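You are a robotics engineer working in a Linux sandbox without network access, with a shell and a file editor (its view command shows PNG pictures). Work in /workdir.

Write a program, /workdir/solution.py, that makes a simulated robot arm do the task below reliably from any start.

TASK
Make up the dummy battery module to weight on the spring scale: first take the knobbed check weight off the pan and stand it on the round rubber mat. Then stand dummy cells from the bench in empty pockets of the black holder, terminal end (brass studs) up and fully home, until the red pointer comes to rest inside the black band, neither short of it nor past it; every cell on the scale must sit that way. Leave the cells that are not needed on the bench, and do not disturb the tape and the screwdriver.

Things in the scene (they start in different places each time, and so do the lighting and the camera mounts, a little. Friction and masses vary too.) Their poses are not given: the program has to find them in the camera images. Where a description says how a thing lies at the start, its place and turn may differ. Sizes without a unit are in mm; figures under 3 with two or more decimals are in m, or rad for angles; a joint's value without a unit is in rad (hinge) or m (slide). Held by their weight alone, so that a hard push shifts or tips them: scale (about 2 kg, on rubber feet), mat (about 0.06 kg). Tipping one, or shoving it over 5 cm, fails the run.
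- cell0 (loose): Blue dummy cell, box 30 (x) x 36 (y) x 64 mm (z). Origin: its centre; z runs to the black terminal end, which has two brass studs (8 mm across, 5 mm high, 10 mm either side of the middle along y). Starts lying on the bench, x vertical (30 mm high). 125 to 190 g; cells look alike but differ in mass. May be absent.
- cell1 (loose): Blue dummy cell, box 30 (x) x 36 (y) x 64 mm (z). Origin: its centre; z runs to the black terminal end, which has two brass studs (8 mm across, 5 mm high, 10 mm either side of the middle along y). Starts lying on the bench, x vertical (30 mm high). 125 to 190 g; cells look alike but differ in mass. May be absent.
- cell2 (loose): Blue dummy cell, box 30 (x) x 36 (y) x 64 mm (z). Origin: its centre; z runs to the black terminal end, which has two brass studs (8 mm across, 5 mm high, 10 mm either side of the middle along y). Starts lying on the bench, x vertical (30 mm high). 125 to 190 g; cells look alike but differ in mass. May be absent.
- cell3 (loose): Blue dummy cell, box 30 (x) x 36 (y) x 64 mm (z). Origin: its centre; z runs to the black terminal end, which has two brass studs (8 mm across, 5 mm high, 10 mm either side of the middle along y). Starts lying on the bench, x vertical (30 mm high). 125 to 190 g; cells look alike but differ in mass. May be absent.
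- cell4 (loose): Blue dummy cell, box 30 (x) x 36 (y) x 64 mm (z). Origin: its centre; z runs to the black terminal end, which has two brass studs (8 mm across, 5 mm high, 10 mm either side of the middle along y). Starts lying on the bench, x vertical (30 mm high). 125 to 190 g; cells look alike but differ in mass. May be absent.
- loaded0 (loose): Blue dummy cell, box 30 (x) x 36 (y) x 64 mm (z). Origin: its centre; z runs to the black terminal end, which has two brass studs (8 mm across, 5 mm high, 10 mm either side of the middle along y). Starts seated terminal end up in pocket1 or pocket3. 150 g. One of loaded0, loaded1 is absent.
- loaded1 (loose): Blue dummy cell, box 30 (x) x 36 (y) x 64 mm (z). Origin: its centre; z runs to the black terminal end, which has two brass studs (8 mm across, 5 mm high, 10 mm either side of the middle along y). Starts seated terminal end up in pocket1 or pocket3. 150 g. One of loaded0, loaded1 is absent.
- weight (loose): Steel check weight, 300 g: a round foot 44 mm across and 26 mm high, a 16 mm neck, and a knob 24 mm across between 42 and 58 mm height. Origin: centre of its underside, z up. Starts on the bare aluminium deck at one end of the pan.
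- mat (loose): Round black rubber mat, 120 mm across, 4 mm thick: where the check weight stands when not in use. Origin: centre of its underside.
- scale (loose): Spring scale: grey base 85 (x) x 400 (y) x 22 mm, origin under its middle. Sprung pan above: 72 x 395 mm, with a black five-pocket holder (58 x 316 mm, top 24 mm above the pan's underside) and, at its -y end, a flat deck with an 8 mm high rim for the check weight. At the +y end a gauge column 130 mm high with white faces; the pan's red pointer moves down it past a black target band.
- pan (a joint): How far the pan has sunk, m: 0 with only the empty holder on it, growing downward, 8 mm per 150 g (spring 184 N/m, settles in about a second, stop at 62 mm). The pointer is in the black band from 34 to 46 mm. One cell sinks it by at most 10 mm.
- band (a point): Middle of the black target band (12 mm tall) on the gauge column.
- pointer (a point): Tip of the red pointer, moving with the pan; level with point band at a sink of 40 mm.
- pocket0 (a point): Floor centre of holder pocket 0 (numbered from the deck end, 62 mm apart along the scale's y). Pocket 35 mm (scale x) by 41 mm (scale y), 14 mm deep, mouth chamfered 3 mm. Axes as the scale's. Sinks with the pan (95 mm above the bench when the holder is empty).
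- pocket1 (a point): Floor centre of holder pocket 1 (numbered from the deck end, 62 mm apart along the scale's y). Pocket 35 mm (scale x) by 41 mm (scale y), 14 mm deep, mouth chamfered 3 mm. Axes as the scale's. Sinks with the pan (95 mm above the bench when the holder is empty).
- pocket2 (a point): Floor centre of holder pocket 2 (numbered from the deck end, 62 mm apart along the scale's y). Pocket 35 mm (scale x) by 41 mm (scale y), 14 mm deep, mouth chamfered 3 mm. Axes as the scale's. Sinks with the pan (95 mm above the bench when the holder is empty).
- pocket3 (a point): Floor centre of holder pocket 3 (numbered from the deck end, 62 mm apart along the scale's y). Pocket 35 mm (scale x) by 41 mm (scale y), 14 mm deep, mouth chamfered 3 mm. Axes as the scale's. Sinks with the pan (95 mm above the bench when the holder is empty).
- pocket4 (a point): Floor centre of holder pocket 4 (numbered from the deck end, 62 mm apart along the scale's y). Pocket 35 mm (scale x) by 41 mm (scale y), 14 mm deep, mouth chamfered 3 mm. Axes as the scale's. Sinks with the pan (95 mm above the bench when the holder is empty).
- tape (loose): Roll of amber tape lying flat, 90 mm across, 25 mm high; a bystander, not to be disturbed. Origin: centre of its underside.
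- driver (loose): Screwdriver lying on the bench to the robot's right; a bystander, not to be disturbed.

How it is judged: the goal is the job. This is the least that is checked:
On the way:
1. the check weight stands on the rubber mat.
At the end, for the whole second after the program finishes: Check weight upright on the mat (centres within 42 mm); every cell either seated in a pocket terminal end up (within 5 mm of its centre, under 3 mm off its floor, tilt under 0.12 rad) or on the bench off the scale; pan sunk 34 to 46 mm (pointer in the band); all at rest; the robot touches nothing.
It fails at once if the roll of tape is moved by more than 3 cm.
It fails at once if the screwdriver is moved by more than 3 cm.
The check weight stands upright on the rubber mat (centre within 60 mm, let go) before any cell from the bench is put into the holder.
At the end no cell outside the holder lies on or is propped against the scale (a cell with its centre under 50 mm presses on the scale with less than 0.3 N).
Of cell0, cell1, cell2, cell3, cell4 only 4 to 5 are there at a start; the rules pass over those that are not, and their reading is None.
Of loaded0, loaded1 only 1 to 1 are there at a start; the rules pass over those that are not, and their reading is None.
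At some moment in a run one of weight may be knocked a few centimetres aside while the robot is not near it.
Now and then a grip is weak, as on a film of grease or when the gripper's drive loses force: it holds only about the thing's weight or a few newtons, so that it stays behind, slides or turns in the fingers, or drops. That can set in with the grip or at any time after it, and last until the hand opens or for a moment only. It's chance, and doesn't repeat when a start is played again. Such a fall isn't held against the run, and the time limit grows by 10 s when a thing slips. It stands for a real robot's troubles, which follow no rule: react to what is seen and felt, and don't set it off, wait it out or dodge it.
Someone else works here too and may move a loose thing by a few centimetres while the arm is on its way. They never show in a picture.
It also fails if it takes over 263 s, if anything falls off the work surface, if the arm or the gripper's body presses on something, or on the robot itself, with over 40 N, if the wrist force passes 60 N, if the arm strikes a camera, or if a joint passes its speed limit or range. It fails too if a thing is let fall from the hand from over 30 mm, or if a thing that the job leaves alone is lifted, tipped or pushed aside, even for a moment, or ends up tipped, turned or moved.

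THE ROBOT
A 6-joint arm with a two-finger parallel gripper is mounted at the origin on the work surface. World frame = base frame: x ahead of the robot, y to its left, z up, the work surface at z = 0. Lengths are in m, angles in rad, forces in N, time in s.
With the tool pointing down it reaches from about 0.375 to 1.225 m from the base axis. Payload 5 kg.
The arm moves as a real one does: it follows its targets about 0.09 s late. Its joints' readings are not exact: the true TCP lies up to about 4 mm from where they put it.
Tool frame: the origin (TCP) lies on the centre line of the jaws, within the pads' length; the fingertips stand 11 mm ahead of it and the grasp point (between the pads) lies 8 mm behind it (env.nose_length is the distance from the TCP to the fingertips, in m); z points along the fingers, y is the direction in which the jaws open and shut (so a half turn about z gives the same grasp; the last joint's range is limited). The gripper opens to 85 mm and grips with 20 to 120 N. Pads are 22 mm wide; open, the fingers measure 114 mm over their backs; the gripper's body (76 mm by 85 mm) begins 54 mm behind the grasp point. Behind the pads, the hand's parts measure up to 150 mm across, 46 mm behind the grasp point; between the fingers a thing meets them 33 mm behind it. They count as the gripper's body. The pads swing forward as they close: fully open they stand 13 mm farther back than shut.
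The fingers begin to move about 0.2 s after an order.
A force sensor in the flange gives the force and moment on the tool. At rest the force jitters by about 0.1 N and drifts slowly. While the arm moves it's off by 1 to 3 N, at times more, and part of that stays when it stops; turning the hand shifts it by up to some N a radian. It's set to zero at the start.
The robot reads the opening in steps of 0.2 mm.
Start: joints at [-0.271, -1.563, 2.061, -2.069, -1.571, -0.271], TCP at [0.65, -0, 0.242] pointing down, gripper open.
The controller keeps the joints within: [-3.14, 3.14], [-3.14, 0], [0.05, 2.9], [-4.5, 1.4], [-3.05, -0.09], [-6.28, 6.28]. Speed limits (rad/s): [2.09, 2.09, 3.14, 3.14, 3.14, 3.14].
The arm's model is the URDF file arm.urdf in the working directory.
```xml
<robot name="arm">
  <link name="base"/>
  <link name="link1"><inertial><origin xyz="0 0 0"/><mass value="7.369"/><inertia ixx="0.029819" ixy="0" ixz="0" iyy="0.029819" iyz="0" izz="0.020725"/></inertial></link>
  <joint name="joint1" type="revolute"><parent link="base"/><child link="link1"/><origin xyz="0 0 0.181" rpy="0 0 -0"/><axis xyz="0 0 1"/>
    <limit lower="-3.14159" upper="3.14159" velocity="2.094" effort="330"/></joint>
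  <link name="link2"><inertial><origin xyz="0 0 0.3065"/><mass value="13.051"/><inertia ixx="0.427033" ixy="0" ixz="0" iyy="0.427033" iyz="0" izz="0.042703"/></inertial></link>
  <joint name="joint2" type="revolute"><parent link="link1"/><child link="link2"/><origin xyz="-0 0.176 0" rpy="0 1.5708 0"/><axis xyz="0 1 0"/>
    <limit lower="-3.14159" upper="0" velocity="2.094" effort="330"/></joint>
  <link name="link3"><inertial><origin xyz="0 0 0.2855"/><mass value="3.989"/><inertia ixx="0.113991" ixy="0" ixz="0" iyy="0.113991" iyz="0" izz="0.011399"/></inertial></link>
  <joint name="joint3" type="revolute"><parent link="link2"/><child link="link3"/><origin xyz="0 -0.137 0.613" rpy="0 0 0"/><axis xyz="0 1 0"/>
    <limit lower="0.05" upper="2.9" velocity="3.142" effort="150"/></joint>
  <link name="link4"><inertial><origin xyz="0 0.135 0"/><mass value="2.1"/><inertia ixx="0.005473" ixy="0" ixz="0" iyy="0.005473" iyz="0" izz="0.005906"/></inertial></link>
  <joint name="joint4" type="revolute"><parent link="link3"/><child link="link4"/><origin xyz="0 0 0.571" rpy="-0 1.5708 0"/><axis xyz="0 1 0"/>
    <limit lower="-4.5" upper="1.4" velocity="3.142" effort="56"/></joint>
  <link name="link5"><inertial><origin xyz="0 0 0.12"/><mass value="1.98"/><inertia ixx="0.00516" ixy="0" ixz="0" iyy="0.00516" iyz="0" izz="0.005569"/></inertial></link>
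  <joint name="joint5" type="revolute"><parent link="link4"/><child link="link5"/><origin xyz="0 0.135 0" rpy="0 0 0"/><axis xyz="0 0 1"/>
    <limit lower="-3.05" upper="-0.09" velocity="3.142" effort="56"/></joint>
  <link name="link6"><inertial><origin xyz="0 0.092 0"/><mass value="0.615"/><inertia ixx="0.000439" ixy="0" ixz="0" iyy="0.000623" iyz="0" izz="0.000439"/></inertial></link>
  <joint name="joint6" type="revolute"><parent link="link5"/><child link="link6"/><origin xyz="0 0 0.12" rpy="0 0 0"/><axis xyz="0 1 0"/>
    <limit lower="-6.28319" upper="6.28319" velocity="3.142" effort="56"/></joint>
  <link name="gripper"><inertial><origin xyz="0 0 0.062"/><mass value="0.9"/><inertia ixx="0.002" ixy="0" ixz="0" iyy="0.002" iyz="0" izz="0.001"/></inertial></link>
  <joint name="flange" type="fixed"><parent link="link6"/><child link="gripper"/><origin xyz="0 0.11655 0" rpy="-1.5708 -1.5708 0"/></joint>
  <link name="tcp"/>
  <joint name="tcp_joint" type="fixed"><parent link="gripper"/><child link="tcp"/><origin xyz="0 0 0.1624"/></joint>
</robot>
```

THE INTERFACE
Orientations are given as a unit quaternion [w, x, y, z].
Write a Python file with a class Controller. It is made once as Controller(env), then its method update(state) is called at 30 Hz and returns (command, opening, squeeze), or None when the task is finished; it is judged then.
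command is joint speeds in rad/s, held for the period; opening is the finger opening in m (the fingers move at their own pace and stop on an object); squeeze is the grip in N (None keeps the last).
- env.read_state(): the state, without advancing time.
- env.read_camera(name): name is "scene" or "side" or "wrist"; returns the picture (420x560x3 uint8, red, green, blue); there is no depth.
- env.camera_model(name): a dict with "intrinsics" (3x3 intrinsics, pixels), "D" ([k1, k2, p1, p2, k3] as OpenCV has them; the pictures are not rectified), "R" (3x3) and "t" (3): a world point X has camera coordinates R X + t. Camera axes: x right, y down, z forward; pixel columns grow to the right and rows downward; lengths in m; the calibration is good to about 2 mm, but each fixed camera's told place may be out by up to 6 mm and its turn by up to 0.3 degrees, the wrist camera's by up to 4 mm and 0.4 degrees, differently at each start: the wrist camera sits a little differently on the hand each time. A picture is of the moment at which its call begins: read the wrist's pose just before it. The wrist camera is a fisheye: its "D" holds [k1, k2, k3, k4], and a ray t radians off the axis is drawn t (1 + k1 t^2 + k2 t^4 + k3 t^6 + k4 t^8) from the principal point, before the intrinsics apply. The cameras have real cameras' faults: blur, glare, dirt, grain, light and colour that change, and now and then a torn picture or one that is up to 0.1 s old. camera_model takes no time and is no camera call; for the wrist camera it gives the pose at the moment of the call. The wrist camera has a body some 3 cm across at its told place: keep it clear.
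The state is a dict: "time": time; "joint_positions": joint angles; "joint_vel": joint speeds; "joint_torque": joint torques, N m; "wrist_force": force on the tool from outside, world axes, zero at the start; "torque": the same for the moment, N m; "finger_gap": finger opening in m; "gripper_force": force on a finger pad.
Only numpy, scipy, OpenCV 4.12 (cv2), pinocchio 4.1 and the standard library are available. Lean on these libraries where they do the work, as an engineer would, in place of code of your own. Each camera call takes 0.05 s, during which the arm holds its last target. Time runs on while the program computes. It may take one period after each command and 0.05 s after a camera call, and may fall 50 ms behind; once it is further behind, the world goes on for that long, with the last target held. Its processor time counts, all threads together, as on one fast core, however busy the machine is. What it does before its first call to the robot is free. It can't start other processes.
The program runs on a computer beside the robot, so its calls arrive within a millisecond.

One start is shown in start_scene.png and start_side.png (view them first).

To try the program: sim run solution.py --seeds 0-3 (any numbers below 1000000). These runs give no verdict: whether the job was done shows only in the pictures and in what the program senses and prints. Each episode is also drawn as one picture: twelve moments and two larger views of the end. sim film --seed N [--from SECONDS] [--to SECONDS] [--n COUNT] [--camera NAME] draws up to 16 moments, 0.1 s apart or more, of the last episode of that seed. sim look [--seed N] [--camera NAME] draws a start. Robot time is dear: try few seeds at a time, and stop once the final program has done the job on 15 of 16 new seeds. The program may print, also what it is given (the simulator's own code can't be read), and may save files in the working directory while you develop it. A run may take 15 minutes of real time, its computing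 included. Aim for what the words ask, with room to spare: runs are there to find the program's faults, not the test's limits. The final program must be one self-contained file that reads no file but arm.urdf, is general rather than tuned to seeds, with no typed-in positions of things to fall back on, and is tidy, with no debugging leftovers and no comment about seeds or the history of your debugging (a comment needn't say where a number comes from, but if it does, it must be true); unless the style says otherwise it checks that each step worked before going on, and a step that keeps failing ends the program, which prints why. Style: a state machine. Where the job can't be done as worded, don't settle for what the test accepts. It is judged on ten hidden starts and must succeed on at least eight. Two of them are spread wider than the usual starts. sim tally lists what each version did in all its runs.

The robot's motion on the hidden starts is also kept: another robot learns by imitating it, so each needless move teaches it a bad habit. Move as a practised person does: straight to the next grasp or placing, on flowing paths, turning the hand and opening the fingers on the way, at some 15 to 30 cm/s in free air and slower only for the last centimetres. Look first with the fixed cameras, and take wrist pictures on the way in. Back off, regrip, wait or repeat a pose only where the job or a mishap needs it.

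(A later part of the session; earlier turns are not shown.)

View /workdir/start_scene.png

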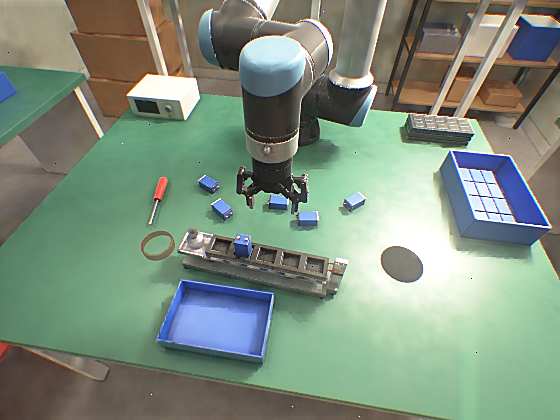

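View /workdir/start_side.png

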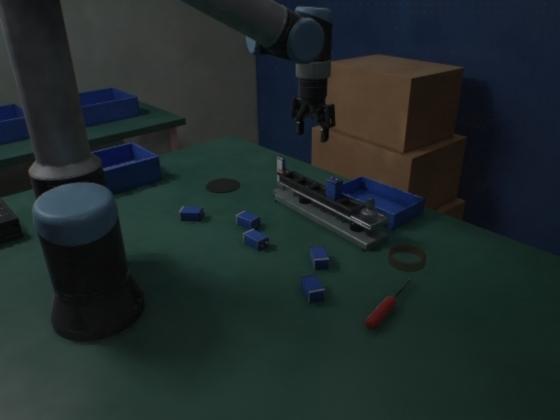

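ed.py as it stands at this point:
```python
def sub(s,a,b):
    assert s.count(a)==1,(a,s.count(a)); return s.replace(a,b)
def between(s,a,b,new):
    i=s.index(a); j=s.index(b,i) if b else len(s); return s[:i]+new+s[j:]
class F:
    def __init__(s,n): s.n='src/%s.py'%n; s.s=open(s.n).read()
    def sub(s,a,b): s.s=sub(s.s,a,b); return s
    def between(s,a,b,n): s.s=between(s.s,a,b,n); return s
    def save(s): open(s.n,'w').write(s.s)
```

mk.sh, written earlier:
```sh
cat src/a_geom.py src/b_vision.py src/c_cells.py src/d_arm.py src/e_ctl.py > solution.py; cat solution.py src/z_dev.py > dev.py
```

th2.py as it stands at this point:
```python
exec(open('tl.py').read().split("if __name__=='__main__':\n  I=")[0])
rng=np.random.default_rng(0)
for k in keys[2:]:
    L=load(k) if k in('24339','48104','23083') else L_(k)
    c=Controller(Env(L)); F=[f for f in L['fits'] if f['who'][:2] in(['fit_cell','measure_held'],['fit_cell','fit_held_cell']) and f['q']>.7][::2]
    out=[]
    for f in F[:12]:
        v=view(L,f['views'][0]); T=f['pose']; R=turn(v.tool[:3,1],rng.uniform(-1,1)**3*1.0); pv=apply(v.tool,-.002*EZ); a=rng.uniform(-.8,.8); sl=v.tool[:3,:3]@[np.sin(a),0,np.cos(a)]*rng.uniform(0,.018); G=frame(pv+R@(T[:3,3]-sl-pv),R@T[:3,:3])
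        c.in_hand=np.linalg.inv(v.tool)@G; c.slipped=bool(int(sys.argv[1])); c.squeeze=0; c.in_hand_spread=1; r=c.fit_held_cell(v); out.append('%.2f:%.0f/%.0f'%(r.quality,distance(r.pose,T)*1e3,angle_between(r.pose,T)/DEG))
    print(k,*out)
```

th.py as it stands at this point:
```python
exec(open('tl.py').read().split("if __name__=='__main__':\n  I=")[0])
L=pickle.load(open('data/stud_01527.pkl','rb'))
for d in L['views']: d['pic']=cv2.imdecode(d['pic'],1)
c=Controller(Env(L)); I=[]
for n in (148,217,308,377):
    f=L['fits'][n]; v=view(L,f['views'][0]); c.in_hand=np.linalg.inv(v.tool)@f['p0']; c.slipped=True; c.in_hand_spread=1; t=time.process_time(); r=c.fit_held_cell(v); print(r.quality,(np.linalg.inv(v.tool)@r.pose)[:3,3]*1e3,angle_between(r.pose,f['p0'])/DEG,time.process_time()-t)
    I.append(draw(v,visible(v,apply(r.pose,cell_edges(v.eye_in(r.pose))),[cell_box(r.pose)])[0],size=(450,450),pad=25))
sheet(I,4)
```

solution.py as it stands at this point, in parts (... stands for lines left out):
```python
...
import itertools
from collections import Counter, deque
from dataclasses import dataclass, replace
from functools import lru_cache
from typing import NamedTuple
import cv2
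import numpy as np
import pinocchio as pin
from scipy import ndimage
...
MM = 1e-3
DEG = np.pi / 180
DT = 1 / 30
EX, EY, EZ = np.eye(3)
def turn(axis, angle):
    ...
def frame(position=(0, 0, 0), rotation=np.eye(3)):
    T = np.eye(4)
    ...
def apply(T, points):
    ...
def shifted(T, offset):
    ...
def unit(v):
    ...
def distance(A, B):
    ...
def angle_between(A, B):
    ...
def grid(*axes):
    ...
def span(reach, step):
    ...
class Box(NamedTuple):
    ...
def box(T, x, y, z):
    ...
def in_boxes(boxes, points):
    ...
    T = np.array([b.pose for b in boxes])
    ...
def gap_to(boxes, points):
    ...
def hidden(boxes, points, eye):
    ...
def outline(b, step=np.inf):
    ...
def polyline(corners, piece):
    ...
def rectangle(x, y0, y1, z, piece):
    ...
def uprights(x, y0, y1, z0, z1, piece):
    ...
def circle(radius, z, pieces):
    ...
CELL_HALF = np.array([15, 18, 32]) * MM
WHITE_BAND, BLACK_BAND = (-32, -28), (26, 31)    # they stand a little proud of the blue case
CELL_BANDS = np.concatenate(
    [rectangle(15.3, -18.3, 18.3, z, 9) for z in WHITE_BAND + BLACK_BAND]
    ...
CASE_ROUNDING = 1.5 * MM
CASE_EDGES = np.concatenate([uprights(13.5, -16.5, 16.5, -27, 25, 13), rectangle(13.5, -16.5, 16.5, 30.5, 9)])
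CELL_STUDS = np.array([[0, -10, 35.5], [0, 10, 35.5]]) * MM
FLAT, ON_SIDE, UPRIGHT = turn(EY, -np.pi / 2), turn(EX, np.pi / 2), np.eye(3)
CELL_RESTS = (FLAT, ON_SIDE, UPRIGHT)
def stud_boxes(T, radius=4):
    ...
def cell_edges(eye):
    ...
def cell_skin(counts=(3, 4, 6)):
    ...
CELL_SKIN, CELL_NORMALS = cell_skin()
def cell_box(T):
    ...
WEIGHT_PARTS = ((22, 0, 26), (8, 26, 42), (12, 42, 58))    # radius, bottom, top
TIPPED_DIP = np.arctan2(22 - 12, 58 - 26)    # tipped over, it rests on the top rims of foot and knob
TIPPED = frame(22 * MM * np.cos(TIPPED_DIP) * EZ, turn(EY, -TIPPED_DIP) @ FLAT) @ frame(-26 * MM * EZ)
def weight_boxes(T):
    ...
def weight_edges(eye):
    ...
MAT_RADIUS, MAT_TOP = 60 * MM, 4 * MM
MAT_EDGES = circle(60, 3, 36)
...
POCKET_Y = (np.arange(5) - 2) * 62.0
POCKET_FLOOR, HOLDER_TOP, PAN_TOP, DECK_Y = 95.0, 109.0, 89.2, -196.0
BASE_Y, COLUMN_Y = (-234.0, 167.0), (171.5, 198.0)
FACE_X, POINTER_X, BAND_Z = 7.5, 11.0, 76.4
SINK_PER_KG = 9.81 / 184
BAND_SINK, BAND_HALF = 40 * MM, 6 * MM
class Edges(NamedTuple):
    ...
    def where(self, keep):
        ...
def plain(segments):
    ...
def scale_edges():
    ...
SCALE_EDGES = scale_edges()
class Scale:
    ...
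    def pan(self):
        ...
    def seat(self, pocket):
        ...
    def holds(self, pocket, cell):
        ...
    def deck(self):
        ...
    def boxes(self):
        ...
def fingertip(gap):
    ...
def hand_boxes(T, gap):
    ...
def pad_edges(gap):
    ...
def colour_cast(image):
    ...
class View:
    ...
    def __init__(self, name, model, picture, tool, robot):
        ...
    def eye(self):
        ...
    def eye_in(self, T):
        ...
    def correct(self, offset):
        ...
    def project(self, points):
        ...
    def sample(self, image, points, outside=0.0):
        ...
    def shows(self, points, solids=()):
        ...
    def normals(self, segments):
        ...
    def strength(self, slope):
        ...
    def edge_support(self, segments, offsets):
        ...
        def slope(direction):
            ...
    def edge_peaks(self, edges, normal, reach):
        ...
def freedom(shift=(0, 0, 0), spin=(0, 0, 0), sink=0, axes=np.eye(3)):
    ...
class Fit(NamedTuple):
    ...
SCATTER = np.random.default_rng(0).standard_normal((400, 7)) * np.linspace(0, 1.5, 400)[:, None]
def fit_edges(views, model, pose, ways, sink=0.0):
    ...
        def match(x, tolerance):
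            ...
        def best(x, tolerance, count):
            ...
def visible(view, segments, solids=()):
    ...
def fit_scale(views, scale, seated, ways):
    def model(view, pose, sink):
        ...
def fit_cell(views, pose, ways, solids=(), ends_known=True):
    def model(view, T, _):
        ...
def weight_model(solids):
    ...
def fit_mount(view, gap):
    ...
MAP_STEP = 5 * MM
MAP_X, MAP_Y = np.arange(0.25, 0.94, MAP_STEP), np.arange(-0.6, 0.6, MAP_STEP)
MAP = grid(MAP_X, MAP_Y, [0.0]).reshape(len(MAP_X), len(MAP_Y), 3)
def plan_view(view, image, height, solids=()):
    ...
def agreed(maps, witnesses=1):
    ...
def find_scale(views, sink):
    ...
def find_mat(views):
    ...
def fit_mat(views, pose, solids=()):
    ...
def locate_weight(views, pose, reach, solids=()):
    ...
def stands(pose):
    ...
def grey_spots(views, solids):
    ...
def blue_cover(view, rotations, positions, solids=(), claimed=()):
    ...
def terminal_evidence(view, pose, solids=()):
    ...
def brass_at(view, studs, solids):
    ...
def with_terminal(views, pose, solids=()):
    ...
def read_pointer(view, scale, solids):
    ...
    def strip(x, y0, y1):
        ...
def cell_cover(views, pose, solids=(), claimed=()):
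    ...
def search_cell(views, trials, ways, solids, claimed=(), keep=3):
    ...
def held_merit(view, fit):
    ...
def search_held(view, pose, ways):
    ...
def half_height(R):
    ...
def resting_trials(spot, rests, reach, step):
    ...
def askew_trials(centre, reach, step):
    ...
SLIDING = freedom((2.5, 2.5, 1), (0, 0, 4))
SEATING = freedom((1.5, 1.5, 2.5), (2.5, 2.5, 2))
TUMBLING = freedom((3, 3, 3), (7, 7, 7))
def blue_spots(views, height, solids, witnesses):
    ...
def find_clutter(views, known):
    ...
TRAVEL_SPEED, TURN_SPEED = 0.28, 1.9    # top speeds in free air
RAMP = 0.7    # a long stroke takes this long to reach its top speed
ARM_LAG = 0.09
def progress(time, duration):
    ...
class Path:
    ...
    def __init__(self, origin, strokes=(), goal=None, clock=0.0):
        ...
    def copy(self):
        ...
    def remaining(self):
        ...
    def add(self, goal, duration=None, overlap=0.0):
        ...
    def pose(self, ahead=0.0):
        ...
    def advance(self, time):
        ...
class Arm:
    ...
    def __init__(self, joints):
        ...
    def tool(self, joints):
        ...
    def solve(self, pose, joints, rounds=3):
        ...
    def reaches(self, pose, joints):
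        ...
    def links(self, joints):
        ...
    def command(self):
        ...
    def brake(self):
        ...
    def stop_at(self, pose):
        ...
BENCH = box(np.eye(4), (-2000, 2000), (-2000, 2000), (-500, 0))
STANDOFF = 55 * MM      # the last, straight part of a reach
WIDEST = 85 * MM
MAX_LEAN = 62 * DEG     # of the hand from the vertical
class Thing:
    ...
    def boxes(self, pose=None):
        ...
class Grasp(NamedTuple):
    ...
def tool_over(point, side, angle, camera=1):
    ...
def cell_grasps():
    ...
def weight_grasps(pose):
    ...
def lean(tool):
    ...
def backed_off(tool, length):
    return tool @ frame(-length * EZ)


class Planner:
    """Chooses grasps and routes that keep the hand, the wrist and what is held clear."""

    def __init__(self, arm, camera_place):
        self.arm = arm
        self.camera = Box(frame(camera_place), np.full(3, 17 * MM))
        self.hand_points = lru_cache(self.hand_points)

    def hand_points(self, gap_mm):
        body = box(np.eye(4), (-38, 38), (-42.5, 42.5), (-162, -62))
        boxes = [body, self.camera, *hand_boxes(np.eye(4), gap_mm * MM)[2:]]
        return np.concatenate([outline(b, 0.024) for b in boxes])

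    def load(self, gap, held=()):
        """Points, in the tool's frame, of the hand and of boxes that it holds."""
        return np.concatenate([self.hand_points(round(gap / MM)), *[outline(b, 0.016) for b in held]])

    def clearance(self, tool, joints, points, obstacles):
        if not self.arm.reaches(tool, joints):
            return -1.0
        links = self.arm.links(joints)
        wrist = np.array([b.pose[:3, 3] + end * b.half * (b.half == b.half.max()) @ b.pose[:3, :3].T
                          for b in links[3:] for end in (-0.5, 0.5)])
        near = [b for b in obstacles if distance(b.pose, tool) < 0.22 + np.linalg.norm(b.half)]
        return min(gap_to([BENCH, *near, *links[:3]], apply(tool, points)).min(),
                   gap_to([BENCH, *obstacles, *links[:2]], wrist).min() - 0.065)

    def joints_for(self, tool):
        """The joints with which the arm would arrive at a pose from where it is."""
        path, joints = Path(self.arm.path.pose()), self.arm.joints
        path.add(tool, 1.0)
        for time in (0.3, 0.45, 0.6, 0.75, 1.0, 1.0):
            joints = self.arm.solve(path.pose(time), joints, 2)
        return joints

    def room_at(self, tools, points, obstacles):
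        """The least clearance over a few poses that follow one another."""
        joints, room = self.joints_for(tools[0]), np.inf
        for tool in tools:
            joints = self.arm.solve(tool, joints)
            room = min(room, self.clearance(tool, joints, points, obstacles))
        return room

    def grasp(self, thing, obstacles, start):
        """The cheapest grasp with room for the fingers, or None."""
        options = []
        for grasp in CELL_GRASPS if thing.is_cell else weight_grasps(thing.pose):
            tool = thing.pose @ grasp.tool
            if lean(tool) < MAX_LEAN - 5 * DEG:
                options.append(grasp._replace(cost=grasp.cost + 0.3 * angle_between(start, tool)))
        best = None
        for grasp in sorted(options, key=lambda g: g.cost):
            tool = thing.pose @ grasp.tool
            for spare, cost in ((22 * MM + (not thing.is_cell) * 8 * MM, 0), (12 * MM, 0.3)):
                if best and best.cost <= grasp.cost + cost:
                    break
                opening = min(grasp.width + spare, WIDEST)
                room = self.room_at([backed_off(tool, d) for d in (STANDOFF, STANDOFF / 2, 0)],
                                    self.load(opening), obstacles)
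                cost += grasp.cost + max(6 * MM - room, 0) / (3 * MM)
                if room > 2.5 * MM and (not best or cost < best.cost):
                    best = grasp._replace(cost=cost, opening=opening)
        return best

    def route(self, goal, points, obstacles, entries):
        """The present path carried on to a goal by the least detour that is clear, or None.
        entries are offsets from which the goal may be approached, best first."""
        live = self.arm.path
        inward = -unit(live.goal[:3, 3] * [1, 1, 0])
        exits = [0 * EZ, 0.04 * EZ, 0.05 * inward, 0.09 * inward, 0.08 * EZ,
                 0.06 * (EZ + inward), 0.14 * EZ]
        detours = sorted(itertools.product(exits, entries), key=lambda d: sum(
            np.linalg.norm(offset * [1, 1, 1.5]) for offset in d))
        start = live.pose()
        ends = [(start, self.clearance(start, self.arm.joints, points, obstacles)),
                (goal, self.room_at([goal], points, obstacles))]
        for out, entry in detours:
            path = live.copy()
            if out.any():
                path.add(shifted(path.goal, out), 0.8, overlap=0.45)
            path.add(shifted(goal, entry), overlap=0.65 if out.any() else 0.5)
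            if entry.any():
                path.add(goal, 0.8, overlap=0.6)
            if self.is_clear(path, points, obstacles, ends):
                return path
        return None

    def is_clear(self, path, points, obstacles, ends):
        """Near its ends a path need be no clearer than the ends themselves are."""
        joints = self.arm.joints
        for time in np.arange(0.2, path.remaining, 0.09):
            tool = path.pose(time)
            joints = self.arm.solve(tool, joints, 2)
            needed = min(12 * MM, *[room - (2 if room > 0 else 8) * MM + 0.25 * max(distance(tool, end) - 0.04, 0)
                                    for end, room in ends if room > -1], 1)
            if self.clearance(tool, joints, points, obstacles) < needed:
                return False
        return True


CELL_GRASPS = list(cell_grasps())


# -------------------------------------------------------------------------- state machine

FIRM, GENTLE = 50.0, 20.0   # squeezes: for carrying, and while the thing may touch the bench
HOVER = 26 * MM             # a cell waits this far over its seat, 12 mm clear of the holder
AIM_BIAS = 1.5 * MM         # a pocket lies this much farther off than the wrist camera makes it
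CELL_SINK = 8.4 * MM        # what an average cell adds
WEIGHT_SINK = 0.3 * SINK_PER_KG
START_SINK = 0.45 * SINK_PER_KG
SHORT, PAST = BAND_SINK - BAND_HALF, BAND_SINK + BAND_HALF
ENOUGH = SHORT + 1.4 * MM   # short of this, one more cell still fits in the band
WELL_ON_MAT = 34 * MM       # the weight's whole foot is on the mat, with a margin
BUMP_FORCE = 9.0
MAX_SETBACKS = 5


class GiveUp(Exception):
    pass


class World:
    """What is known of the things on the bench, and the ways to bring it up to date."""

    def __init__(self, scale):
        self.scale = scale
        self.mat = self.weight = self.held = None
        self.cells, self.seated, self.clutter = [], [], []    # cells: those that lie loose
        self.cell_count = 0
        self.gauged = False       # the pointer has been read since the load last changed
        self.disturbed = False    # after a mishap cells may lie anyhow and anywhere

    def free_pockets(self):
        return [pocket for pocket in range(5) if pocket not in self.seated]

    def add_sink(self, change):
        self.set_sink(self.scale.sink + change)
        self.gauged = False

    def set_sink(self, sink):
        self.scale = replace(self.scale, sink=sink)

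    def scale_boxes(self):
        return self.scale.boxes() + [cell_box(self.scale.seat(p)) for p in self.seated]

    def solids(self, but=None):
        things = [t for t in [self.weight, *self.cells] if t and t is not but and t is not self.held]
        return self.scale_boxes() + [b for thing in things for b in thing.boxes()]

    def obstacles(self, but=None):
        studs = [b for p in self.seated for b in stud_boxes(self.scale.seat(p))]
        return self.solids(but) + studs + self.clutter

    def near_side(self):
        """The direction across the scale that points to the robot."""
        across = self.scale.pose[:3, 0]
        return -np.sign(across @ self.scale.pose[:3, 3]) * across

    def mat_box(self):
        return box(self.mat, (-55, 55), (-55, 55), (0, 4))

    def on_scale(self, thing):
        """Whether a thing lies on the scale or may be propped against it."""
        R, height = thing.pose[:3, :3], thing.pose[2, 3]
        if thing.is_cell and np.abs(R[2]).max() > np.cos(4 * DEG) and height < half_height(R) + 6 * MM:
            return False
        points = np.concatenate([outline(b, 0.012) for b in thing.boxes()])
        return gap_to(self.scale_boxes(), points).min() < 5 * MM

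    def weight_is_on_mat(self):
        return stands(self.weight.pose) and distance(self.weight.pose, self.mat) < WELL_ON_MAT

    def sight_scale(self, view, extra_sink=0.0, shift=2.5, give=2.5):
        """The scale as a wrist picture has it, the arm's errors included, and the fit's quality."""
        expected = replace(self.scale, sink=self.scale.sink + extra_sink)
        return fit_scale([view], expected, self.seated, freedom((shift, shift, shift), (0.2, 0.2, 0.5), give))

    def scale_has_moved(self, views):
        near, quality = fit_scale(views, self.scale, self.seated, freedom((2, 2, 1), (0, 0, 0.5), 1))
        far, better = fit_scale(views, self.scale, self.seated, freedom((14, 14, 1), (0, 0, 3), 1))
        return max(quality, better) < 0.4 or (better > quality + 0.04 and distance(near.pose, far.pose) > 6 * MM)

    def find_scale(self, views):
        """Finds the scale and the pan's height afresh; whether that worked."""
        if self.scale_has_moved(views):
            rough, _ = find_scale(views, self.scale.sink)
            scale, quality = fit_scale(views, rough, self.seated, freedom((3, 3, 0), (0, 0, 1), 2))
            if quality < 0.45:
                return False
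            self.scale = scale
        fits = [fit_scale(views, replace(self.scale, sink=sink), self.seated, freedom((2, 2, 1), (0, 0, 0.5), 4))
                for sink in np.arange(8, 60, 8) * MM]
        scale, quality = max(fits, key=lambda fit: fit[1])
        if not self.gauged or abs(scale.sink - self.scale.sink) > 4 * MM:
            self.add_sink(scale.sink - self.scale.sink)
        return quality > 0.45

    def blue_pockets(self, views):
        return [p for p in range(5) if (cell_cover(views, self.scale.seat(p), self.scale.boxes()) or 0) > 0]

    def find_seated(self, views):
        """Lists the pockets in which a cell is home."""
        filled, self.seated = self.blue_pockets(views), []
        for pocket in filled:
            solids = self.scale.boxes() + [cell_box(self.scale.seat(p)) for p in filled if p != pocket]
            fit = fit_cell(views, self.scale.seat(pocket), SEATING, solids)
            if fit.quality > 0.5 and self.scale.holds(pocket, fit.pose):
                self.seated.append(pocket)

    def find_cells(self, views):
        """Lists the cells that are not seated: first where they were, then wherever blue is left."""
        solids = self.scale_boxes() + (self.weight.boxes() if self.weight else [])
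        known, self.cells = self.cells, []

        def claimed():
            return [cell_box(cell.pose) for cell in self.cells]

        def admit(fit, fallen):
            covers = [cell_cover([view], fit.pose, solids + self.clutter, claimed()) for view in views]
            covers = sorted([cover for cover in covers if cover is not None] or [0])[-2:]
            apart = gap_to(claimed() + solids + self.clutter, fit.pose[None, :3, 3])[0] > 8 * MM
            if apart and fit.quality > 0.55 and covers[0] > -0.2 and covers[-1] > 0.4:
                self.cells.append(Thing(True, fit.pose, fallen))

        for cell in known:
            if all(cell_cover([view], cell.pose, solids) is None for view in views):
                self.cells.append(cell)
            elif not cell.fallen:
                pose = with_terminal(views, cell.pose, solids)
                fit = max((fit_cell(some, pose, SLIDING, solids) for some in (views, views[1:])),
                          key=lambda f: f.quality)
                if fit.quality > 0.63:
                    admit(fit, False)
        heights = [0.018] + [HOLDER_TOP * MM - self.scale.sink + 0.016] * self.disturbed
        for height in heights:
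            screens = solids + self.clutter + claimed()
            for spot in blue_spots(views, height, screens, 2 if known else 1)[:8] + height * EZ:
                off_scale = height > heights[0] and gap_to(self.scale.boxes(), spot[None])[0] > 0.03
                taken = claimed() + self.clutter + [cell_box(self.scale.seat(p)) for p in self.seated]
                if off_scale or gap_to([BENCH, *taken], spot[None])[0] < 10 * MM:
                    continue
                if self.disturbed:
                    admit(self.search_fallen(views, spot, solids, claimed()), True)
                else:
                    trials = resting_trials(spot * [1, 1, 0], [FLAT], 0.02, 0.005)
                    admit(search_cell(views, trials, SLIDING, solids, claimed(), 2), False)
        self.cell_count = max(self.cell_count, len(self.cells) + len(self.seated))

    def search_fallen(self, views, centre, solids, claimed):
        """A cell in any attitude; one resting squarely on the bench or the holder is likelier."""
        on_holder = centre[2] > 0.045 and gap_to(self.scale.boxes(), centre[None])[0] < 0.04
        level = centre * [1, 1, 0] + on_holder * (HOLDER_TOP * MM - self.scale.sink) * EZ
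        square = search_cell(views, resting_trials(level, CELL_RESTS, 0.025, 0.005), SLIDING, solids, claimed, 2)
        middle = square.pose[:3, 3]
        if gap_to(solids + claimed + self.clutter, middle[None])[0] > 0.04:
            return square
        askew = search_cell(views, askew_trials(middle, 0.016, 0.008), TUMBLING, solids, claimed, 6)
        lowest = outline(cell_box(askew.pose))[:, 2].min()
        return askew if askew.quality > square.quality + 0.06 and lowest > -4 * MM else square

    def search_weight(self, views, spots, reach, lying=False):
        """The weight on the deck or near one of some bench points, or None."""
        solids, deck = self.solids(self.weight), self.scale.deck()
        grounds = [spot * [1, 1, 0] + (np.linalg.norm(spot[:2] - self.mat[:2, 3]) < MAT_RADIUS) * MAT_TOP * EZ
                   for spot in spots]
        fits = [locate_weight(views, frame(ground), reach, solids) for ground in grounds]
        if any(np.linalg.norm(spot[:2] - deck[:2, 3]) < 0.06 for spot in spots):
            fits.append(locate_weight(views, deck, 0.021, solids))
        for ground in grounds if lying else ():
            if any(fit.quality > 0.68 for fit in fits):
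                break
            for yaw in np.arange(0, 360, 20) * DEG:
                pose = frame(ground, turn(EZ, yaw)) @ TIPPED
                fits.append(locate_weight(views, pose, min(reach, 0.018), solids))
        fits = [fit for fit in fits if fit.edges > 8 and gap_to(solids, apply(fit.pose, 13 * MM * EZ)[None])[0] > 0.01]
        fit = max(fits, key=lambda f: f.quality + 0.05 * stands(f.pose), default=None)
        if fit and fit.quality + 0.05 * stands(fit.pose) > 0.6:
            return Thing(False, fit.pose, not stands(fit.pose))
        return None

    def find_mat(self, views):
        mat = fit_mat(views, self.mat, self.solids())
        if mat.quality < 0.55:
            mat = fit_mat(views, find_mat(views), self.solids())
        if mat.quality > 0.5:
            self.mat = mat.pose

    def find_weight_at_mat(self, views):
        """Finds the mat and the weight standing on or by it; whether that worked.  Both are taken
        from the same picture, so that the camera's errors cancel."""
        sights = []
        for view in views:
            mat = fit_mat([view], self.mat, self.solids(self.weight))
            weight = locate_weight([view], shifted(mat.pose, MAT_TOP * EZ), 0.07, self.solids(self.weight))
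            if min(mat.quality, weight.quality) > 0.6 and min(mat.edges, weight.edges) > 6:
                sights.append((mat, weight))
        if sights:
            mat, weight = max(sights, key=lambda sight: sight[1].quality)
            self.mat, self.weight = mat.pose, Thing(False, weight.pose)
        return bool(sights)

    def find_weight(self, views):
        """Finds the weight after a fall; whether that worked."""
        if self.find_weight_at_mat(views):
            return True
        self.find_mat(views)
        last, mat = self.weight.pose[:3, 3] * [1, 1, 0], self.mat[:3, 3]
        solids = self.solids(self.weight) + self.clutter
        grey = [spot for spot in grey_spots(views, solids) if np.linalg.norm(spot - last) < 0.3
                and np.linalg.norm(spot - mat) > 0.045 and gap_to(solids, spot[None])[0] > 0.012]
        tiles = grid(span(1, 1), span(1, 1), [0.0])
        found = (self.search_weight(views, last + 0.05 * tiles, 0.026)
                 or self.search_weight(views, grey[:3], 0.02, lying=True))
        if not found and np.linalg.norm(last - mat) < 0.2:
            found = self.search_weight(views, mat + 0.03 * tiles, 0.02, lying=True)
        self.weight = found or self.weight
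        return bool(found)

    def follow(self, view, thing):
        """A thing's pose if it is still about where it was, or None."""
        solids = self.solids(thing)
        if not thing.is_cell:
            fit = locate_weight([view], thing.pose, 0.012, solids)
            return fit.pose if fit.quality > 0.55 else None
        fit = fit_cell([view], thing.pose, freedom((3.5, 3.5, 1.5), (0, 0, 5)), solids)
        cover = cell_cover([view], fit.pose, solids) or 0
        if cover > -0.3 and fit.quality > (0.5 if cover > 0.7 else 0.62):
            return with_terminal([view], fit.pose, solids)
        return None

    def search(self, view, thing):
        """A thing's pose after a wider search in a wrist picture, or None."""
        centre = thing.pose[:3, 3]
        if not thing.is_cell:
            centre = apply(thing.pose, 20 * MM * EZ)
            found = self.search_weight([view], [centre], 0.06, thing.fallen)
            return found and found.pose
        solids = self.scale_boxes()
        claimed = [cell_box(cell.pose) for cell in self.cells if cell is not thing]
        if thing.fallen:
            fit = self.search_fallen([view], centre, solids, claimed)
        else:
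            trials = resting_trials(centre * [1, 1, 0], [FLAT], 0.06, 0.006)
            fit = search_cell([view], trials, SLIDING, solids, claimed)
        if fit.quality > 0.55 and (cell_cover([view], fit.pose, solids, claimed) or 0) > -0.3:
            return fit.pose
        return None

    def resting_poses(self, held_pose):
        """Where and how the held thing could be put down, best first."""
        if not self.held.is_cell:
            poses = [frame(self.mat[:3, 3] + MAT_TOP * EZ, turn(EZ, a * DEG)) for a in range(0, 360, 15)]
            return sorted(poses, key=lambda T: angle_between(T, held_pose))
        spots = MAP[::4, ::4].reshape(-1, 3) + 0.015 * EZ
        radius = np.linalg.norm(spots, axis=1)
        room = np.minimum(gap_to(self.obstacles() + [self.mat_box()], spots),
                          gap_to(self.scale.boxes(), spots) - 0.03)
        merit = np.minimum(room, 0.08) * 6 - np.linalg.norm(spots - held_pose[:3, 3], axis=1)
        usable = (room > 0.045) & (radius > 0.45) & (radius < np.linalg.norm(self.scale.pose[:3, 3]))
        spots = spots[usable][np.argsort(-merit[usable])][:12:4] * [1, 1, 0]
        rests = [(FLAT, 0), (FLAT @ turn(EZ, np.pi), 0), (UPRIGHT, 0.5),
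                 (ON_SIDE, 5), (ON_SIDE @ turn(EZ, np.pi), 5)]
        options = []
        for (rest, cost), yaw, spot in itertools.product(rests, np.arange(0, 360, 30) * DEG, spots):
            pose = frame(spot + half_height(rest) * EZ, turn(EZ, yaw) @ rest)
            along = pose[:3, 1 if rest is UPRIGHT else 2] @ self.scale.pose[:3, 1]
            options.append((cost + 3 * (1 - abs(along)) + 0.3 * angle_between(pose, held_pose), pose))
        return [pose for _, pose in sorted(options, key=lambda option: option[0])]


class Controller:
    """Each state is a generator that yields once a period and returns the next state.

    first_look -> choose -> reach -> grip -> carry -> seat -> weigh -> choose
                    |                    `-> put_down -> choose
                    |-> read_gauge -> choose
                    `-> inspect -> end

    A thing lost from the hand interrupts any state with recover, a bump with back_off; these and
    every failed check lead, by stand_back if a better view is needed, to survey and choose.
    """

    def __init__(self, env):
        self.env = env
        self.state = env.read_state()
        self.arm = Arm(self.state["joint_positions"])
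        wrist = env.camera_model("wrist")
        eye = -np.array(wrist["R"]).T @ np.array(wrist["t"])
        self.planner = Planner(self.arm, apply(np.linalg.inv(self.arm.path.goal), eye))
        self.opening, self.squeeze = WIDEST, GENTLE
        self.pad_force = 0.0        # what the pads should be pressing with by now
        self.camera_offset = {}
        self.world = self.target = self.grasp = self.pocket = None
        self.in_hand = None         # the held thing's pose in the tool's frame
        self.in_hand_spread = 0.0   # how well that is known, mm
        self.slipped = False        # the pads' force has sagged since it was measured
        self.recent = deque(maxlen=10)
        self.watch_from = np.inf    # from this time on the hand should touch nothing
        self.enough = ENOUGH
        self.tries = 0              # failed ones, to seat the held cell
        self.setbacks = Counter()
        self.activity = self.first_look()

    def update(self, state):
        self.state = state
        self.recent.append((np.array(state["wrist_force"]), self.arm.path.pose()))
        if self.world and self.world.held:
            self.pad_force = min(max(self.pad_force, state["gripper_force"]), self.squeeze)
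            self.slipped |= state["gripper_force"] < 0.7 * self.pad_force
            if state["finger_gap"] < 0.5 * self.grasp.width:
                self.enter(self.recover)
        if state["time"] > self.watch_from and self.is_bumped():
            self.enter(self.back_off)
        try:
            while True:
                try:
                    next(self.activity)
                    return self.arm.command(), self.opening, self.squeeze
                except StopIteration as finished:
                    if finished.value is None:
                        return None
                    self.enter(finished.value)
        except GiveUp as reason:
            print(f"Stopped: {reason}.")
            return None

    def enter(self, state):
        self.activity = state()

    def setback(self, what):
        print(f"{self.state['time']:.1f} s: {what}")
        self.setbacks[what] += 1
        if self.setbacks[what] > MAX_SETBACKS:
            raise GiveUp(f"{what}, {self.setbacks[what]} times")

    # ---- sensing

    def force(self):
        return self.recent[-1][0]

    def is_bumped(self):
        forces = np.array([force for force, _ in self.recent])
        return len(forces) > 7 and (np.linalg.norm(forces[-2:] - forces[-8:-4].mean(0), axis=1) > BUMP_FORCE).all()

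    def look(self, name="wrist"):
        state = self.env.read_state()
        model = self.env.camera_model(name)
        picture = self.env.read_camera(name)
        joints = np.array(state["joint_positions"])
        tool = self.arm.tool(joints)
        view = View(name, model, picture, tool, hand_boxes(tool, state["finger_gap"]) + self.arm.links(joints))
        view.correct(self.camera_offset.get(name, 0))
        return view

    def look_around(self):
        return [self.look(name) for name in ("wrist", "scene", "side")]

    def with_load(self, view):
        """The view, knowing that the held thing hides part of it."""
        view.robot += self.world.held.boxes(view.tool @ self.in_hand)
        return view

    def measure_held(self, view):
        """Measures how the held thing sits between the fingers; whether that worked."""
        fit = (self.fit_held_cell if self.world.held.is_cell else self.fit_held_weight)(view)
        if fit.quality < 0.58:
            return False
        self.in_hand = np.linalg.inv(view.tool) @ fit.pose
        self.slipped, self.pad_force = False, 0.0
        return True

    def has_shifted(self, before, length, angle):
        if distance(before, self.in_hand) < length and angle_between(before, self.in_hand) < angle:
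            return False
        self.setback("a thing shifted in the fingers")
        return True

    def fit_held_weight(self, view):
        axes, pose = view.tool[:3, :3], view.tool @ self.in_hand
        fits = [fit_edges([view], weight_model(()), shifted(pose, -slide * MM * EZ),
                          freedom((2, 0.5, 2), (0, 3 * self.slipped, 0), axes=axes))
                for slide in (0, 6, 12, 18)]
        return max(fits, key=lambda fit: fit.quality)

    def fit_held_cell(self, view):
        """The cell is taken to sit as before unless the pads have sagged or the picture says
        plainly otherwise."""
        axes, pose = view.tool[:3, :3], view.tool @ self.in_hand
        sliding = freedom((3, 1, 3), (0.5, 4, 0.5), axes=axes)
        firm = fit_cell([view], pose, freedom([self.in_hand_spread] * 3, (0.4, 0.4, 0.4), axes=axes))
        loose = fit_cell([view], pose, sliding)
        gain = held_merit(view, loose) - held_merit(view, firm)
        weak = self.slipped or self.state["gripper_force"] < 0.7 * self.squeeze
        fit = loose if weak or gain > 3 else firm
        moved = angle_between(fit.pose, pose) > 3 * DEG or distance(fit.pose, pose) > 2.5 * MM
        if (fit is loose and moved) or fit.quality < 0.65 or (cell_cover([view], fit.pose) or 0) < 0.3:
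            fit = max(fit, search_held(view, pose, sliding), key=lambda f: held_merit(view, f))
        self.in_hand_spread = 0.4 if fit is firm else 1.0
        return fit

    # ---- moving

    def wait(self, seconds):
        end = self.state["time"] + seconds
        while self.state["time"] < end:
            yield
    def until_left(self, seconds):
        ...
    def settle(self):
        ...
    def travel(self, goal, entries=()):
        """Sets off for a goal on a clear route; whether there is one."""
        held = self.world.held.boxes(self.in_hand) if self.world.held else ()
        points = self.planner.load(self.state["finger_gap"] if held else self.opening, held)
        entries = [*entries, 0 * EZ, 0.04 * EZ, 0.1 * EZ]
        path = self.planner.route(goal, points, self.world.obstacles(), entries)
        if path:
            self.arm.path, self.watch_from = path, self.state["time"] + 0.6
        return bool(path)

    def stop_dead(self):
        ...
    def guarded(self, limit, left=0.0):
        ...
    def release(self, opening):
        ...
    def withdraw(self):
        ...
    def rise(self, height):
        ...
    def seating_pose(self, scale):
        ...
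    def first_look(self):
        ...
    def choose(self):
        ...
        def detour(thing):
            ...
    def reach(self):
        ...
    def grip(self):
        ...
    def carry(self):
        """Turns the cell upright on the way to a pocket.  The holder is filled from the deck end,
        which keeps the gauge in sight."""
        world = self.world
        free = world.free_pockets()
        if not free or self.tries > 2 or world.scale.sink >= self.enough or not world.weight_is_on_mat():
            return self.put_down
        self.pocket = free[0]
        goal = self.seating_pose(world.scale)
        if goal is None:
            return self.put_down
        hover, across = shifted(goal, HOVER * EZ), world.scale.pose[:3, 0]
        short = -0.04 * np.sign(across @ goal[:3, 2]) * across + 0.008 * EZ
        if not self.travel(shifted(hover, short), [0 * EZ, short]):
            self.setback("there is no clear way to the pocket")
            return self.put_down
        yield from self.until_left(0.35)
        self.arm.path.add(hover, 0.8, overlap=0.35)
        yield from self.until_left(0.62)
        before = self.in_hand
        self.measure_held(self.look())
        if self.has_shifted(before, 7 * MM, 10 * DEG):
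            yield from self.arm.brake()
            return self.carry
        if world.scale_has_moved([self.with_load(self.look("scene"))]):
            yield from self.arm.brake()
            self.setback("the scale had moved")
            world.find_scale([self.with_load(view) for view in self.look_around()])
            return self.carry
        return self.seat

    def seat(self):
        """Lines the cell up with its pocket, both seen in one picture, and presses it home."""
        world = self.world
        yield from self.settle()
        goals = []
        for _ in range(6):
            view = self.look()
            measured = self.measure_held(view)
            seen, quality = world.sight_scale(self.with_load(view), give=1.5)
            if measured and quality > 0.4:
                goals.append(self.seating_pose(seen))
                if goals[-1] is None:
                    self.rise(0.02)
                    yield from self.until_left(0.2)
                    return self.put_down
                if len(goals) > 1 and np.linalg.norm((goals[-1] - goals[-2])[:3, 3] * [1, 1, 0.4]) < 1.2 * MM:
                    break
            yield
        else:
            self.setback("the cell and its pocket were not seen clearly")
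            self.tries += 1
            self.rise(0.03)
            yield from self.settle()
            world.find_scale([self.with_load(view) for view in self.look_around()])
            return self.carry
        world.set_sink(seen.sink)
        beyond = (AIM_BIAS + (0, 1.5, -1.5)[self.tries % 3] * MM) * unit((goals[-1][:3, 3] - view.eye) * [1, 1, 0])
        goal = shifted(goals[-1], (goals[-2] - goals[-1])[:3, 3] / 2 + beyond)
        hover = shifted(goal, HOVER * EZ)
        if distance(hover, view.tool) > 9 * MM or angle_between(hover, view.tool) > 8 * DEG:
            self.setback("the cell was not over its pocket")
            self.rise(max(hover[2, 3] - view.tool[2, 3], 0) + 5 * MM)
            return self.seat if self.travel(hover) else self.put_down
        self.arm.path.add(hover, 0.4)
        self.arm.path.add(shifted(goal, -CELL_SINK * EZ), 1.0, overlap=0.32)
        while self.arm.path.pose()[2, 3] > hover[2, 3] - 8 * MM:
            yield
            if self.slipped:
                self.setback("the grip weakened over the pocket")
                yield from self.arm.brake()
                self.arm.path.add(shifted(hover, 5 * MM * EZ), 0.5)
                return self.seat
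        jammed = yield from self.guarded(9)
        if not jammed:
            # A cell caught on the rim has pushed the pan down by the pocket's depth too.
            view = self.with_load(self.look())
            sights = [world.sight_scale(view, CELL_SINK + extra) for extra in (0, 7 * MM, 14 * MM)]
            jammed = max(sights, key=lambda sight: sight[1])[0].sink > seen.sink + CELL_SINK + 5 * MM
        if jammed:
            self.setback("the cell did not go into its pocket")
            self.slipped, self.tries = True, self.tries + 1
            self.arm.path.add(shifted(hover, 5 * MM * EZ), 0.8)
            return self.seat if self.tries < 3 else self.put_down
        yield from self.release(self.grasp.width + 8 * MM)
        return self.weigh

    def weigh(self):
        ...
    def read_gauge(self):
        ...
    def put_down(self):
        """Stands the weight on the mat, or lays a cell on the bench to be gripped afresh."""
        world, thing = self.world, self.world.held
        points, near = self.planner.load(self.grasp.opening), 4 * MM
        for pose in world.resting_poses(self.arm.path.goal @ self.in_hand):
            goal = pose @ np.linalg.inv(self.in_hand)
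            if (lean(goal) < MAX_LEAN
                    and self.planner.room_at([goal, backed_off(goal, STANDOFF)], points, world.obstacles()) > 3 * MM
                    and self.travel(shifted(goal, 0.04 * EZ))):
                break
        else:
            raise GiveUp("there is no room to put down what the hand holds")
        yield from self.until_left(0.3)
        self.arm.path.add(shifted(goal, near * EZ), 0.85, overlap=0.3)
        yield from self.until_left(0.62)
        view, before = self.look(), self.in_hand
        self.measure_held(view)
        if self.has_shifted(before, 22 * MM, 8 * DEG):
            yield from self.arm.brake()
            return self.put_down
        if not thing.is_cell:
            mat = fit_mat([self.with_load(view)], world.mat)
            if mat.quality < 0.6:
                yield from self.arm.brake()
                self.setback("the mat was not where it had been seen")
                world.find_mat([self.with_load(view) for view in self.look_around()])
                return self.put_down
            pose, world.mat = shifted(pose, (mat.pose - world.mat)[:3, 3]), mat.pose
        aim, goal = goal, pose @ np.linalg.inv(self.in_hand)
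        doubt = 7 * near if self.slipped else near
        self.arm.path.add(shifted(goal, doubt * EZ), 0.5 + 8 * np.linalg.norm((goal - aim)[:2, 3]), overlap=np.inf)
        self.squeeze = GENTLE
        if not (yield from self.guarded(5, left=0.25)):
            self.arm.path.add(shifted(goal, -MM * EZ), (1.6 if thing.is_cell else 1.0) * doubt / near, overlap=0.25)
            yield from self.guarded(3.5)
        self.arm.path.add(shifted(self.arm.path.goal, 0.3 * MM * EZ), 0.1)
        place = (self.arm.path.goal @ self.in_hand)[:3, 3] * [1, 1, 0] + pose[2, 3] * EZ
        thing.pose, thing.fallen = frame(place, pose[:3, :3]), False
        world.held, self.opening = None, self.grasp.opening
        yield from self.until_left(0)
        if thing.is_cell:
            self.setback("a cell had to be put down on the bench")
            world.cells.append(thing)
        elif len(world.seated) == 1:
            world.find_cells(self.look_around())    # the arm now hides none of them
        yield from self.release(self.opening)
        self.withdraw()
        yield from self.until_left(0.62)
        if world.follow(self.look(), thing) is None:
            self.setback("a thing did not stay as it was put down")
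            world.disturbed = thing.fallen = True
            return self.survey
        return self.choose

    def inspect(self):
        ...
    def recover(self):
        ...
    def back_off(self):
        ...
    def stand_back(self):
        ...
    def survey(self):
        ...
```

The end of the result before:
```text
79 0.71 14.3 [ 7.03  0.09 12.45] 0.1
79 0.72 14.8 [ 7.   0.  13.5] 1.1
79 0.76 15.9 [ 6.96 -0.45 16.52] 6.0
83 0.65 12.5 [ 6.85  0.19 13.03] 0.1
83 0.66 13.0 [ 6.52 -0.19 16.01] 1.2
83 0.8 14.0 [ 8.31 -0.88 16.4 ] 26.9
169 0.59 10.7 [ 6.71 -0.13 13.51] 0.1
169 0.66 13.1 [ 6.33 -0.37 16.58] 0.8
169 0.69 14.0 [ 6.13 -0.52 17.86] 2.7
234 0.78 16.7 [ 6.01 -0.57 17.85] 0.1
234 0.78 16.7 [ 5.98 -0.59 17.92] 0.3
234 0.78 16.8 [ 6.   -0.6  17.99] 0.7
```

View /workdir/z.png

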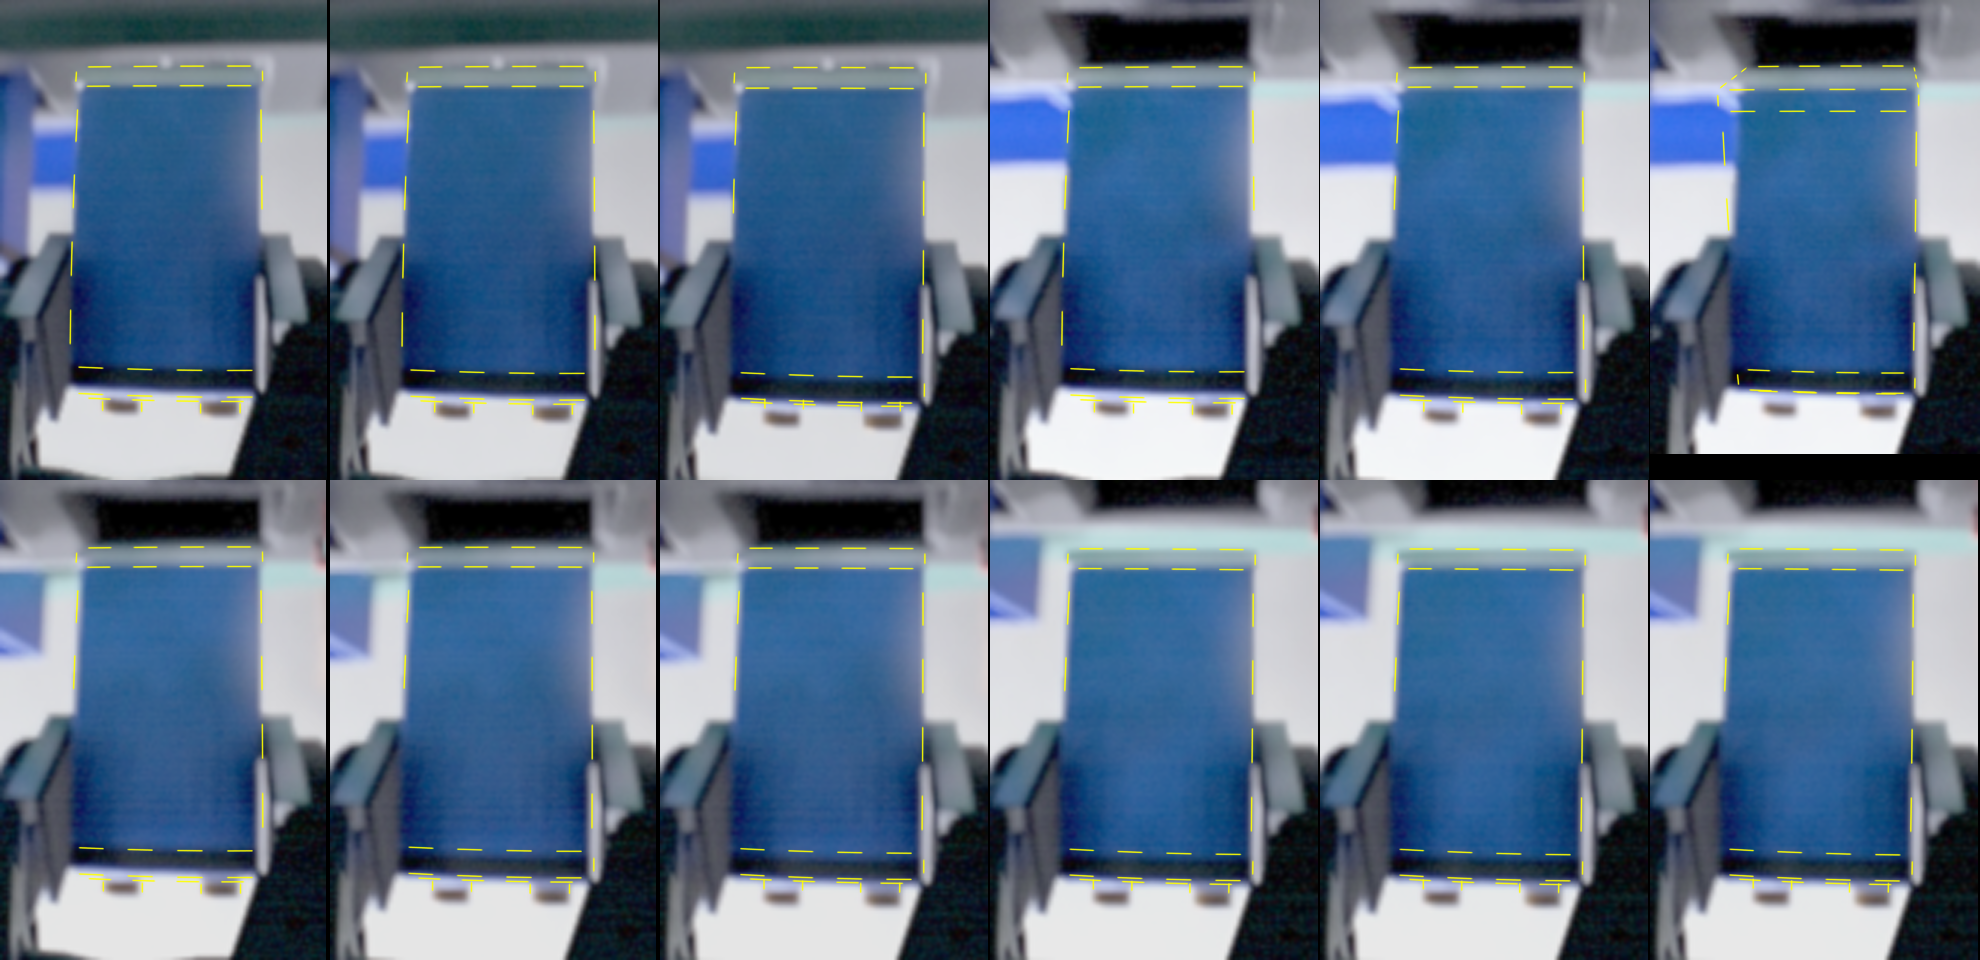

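```bash
cd /workdir && cat > p21.py <<'E'
from ed import *
e=F('e_ctl')
e.between('        """The cell is taken to sit as before unless',"    # ---- moving",'''        """The cell is taken to sit as before unless the picture says plainly otherwise: its
        distance from the camera is hard to see."""
        axes, pose = view.tool[:3, :3], view.tool @ self.in_hand
        sliding = freedom((3, 1, 3), (0.5, 4, 0.5), axes=axes)
        firm = fit_cell([view], pose, freedom([self.in_hand_spread] * 3, (0.4, 0.4, 0.4), axes=axes))
        weak = self.slipped or self.state["gripper_force"] < 0.7 * self.squeeze
        to_beat = held_merit(view, firm) + (2 if weak else 3.5)
        fit = fit_cell([view], pose, sliding)
        if held_merit(view, fit) < to_beat:
            fit = firm
        if fit is not firm or fit.quality < 0.62 or (cell_cover([view], fit.pose) or 0) < 0.3:
            found = search_held(view, pose, sliding)
            if held_merit(view, found) > max(held_merit(view, fit), to_beat) + 1:
                fit = found
        self.in_hand_spread = 0.4 if fit is firm else 1.0
        return fit if fit.quality > (0.52 if fit is firm else 0.6) else None

''')
e.sub("        if fit.quality < 0.58:\n            return False","        if fit is None:\n            return False")
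e.sub("""                for slide in (0, 6, 12, 18)]
        return max(fits, key=lambda fit: fit.quality)
""","""                for slide in (0, 6, 12, 18)]
        return max((fit for fit in fits if fit.quality > 0.55), key=lambda fit: fit.quality, default=None)
""")
e.sub("self.slipped, self.tries = True, self.tries + 1","self.tries += 1")
e.sub("and self.travel(shifted(goal, 0.04 * EZ))):","and self.travel(shifted(goal, 0.04 * EZ), [0 * EZ, 0.07 * world.near_side()])):")
e.sub("entries = [*entries, 0 * EZ, 0.04 * EZ, 0.1 * EZ]","entries = [0 * EZ, *entries, 0.04 * EZ, 0.1 * EZ]").sub("[0 * EZ, 0.07 * world","[0.07 * world").sub("[0 * EZ, short]","[short]")
e.save()
E
python3 p21.py; sh mk.sh; sed -i "s/out.append('%.2f:%.0f\/%.0f'%(r.quality,distance(r.pose,T)\*1e3,angle_between(r.pose,T)\/DEG))/out.append('%.2f:%.0f\/%.0f'%(r.quality,distance(r.pose,T)*1e3,angle_between(r.pose,T)\/DEG) if r else 'none')/" th2.py; python3 th2.py 0; cat > th5.py <<'E'
exec(open('tn.py').read().split("if __name__=='__main__':\n    L=LL")[0])
# replay every held measurement from its logged prior; list the ones that leave the prior
for fn in sorted(glob.glob('data/run_*.pkl'))+['data/stud_01527.pkl']:
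    L=LL(fn); c=Controller(Env(L)); c.squeeze=0; seen=set(); out=[]; qs=[]
    for n,f in enumerate(L['fits']):
        if f['who'][:2]==['fit_cell','fit_held_cell'] and f['views'][0] not in seen and len(seen)<22:
            seen.add(f['views'][0]); v=view(L,f['views'][0]); c.in_hand=np.linalg.inv(v.tool)@f['p0']; c.in_hand_spread=1.; r=c.fit_held_cell(v)
            if r is None: out.append('none')
            elif c.in_hand_spread>.5: out.append('#%d %.0f/%.0f'%(n,distance(r.pose,f['p0'])*1e3,angle_between(r.pose,f['p0'])/DEG))
            else: qs.append(r.quality)
    if qs: print(fn[-9:-4],len(seen),'min q %.2f'%min(qs),*out)
E
python3 th5.py
```

```text
23083 0.70:1/1 0.92:0/1 0.83:1/1 0.84:0/0 0.87:0/0 0.88:0/0 0.73:2/3 0.84:1/0 0.91:0/1 0.81:2/2 0.81:0/1 0.81:1/5
01527 0.91:0/1 0.64:4/2 0.86:7/39 0.87:0/0 0.75:5/5 0.58:3/8 0.87:1/0 0.85:2/7 0.70:1/0 0.78:5/3
26462 0.90:0/0 0.83:1/1 0.84:0/0 0.93:0/0 0.85:0/1 0.84:1/1 0.89:0/0 0.82:4/8 0.69:10/36 0.85:0/1 0.82:1/1 0.82:1/1
25262 0.83:0/0 0.82:0/1 0.82:0/1 0.80:0/1 0.86:1/1 0.78:4/3 0.81:0/0 0.79:2/0 0.76:5/7 0.75:7/10 0.89:0/1 0.77:1/0
48104 0.84:0/0 0.81:0/0 0.84:0/0 0.78:0/0 0.81:0/1 0.79:1/0 0.85:0/0 0.82:2/6 0.79:3/3 0.89:0/2 0.90:0/0 0.75:1/0
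24339 0.90:0/0 0.85:1/0 0.63:7/22 0.88:0/0 0.85:1/1 0.84:2/1 0.91:0/1 0.88:1/0 0.89:1/0 0.83:5/5 0.87:1/0 0.87:1/0
17278 0.86:0/0 0.87:1/0 0.87:0/0 0.86:0/1 0.85:1/0 0.81:1/1 0.77:0/0 0.87:0/0 0.88:0/0 0.91:0/1 0.83:5/12 0.83:4/7
01527 22 min q 0.89 none none none none none none none none none none none none none none none none none none none none none
05376 12 min q 0.76 #74 4/4
08766 12 min q 0.77 #63 3/3
23083 15 min q 0.68 none
24339 12 min q 0.83
26462 14 min q 0.75 #73 34/4
29609 17 min q 0.63
36579 13 min q 0.72 #48 3/4
42936 12 min q 0.76
45057 12 min q 0.79 #47 3/4
48104 22 min q 0.71 #115 8/11
57138 16 min q 0.70
85224 12 min q 0.74
97168 16 min q 0.73 #159 6/7 #219 29/30
01527 22 min q 0.89 none none none none none none none none none none none none none none none none none none none none none
```

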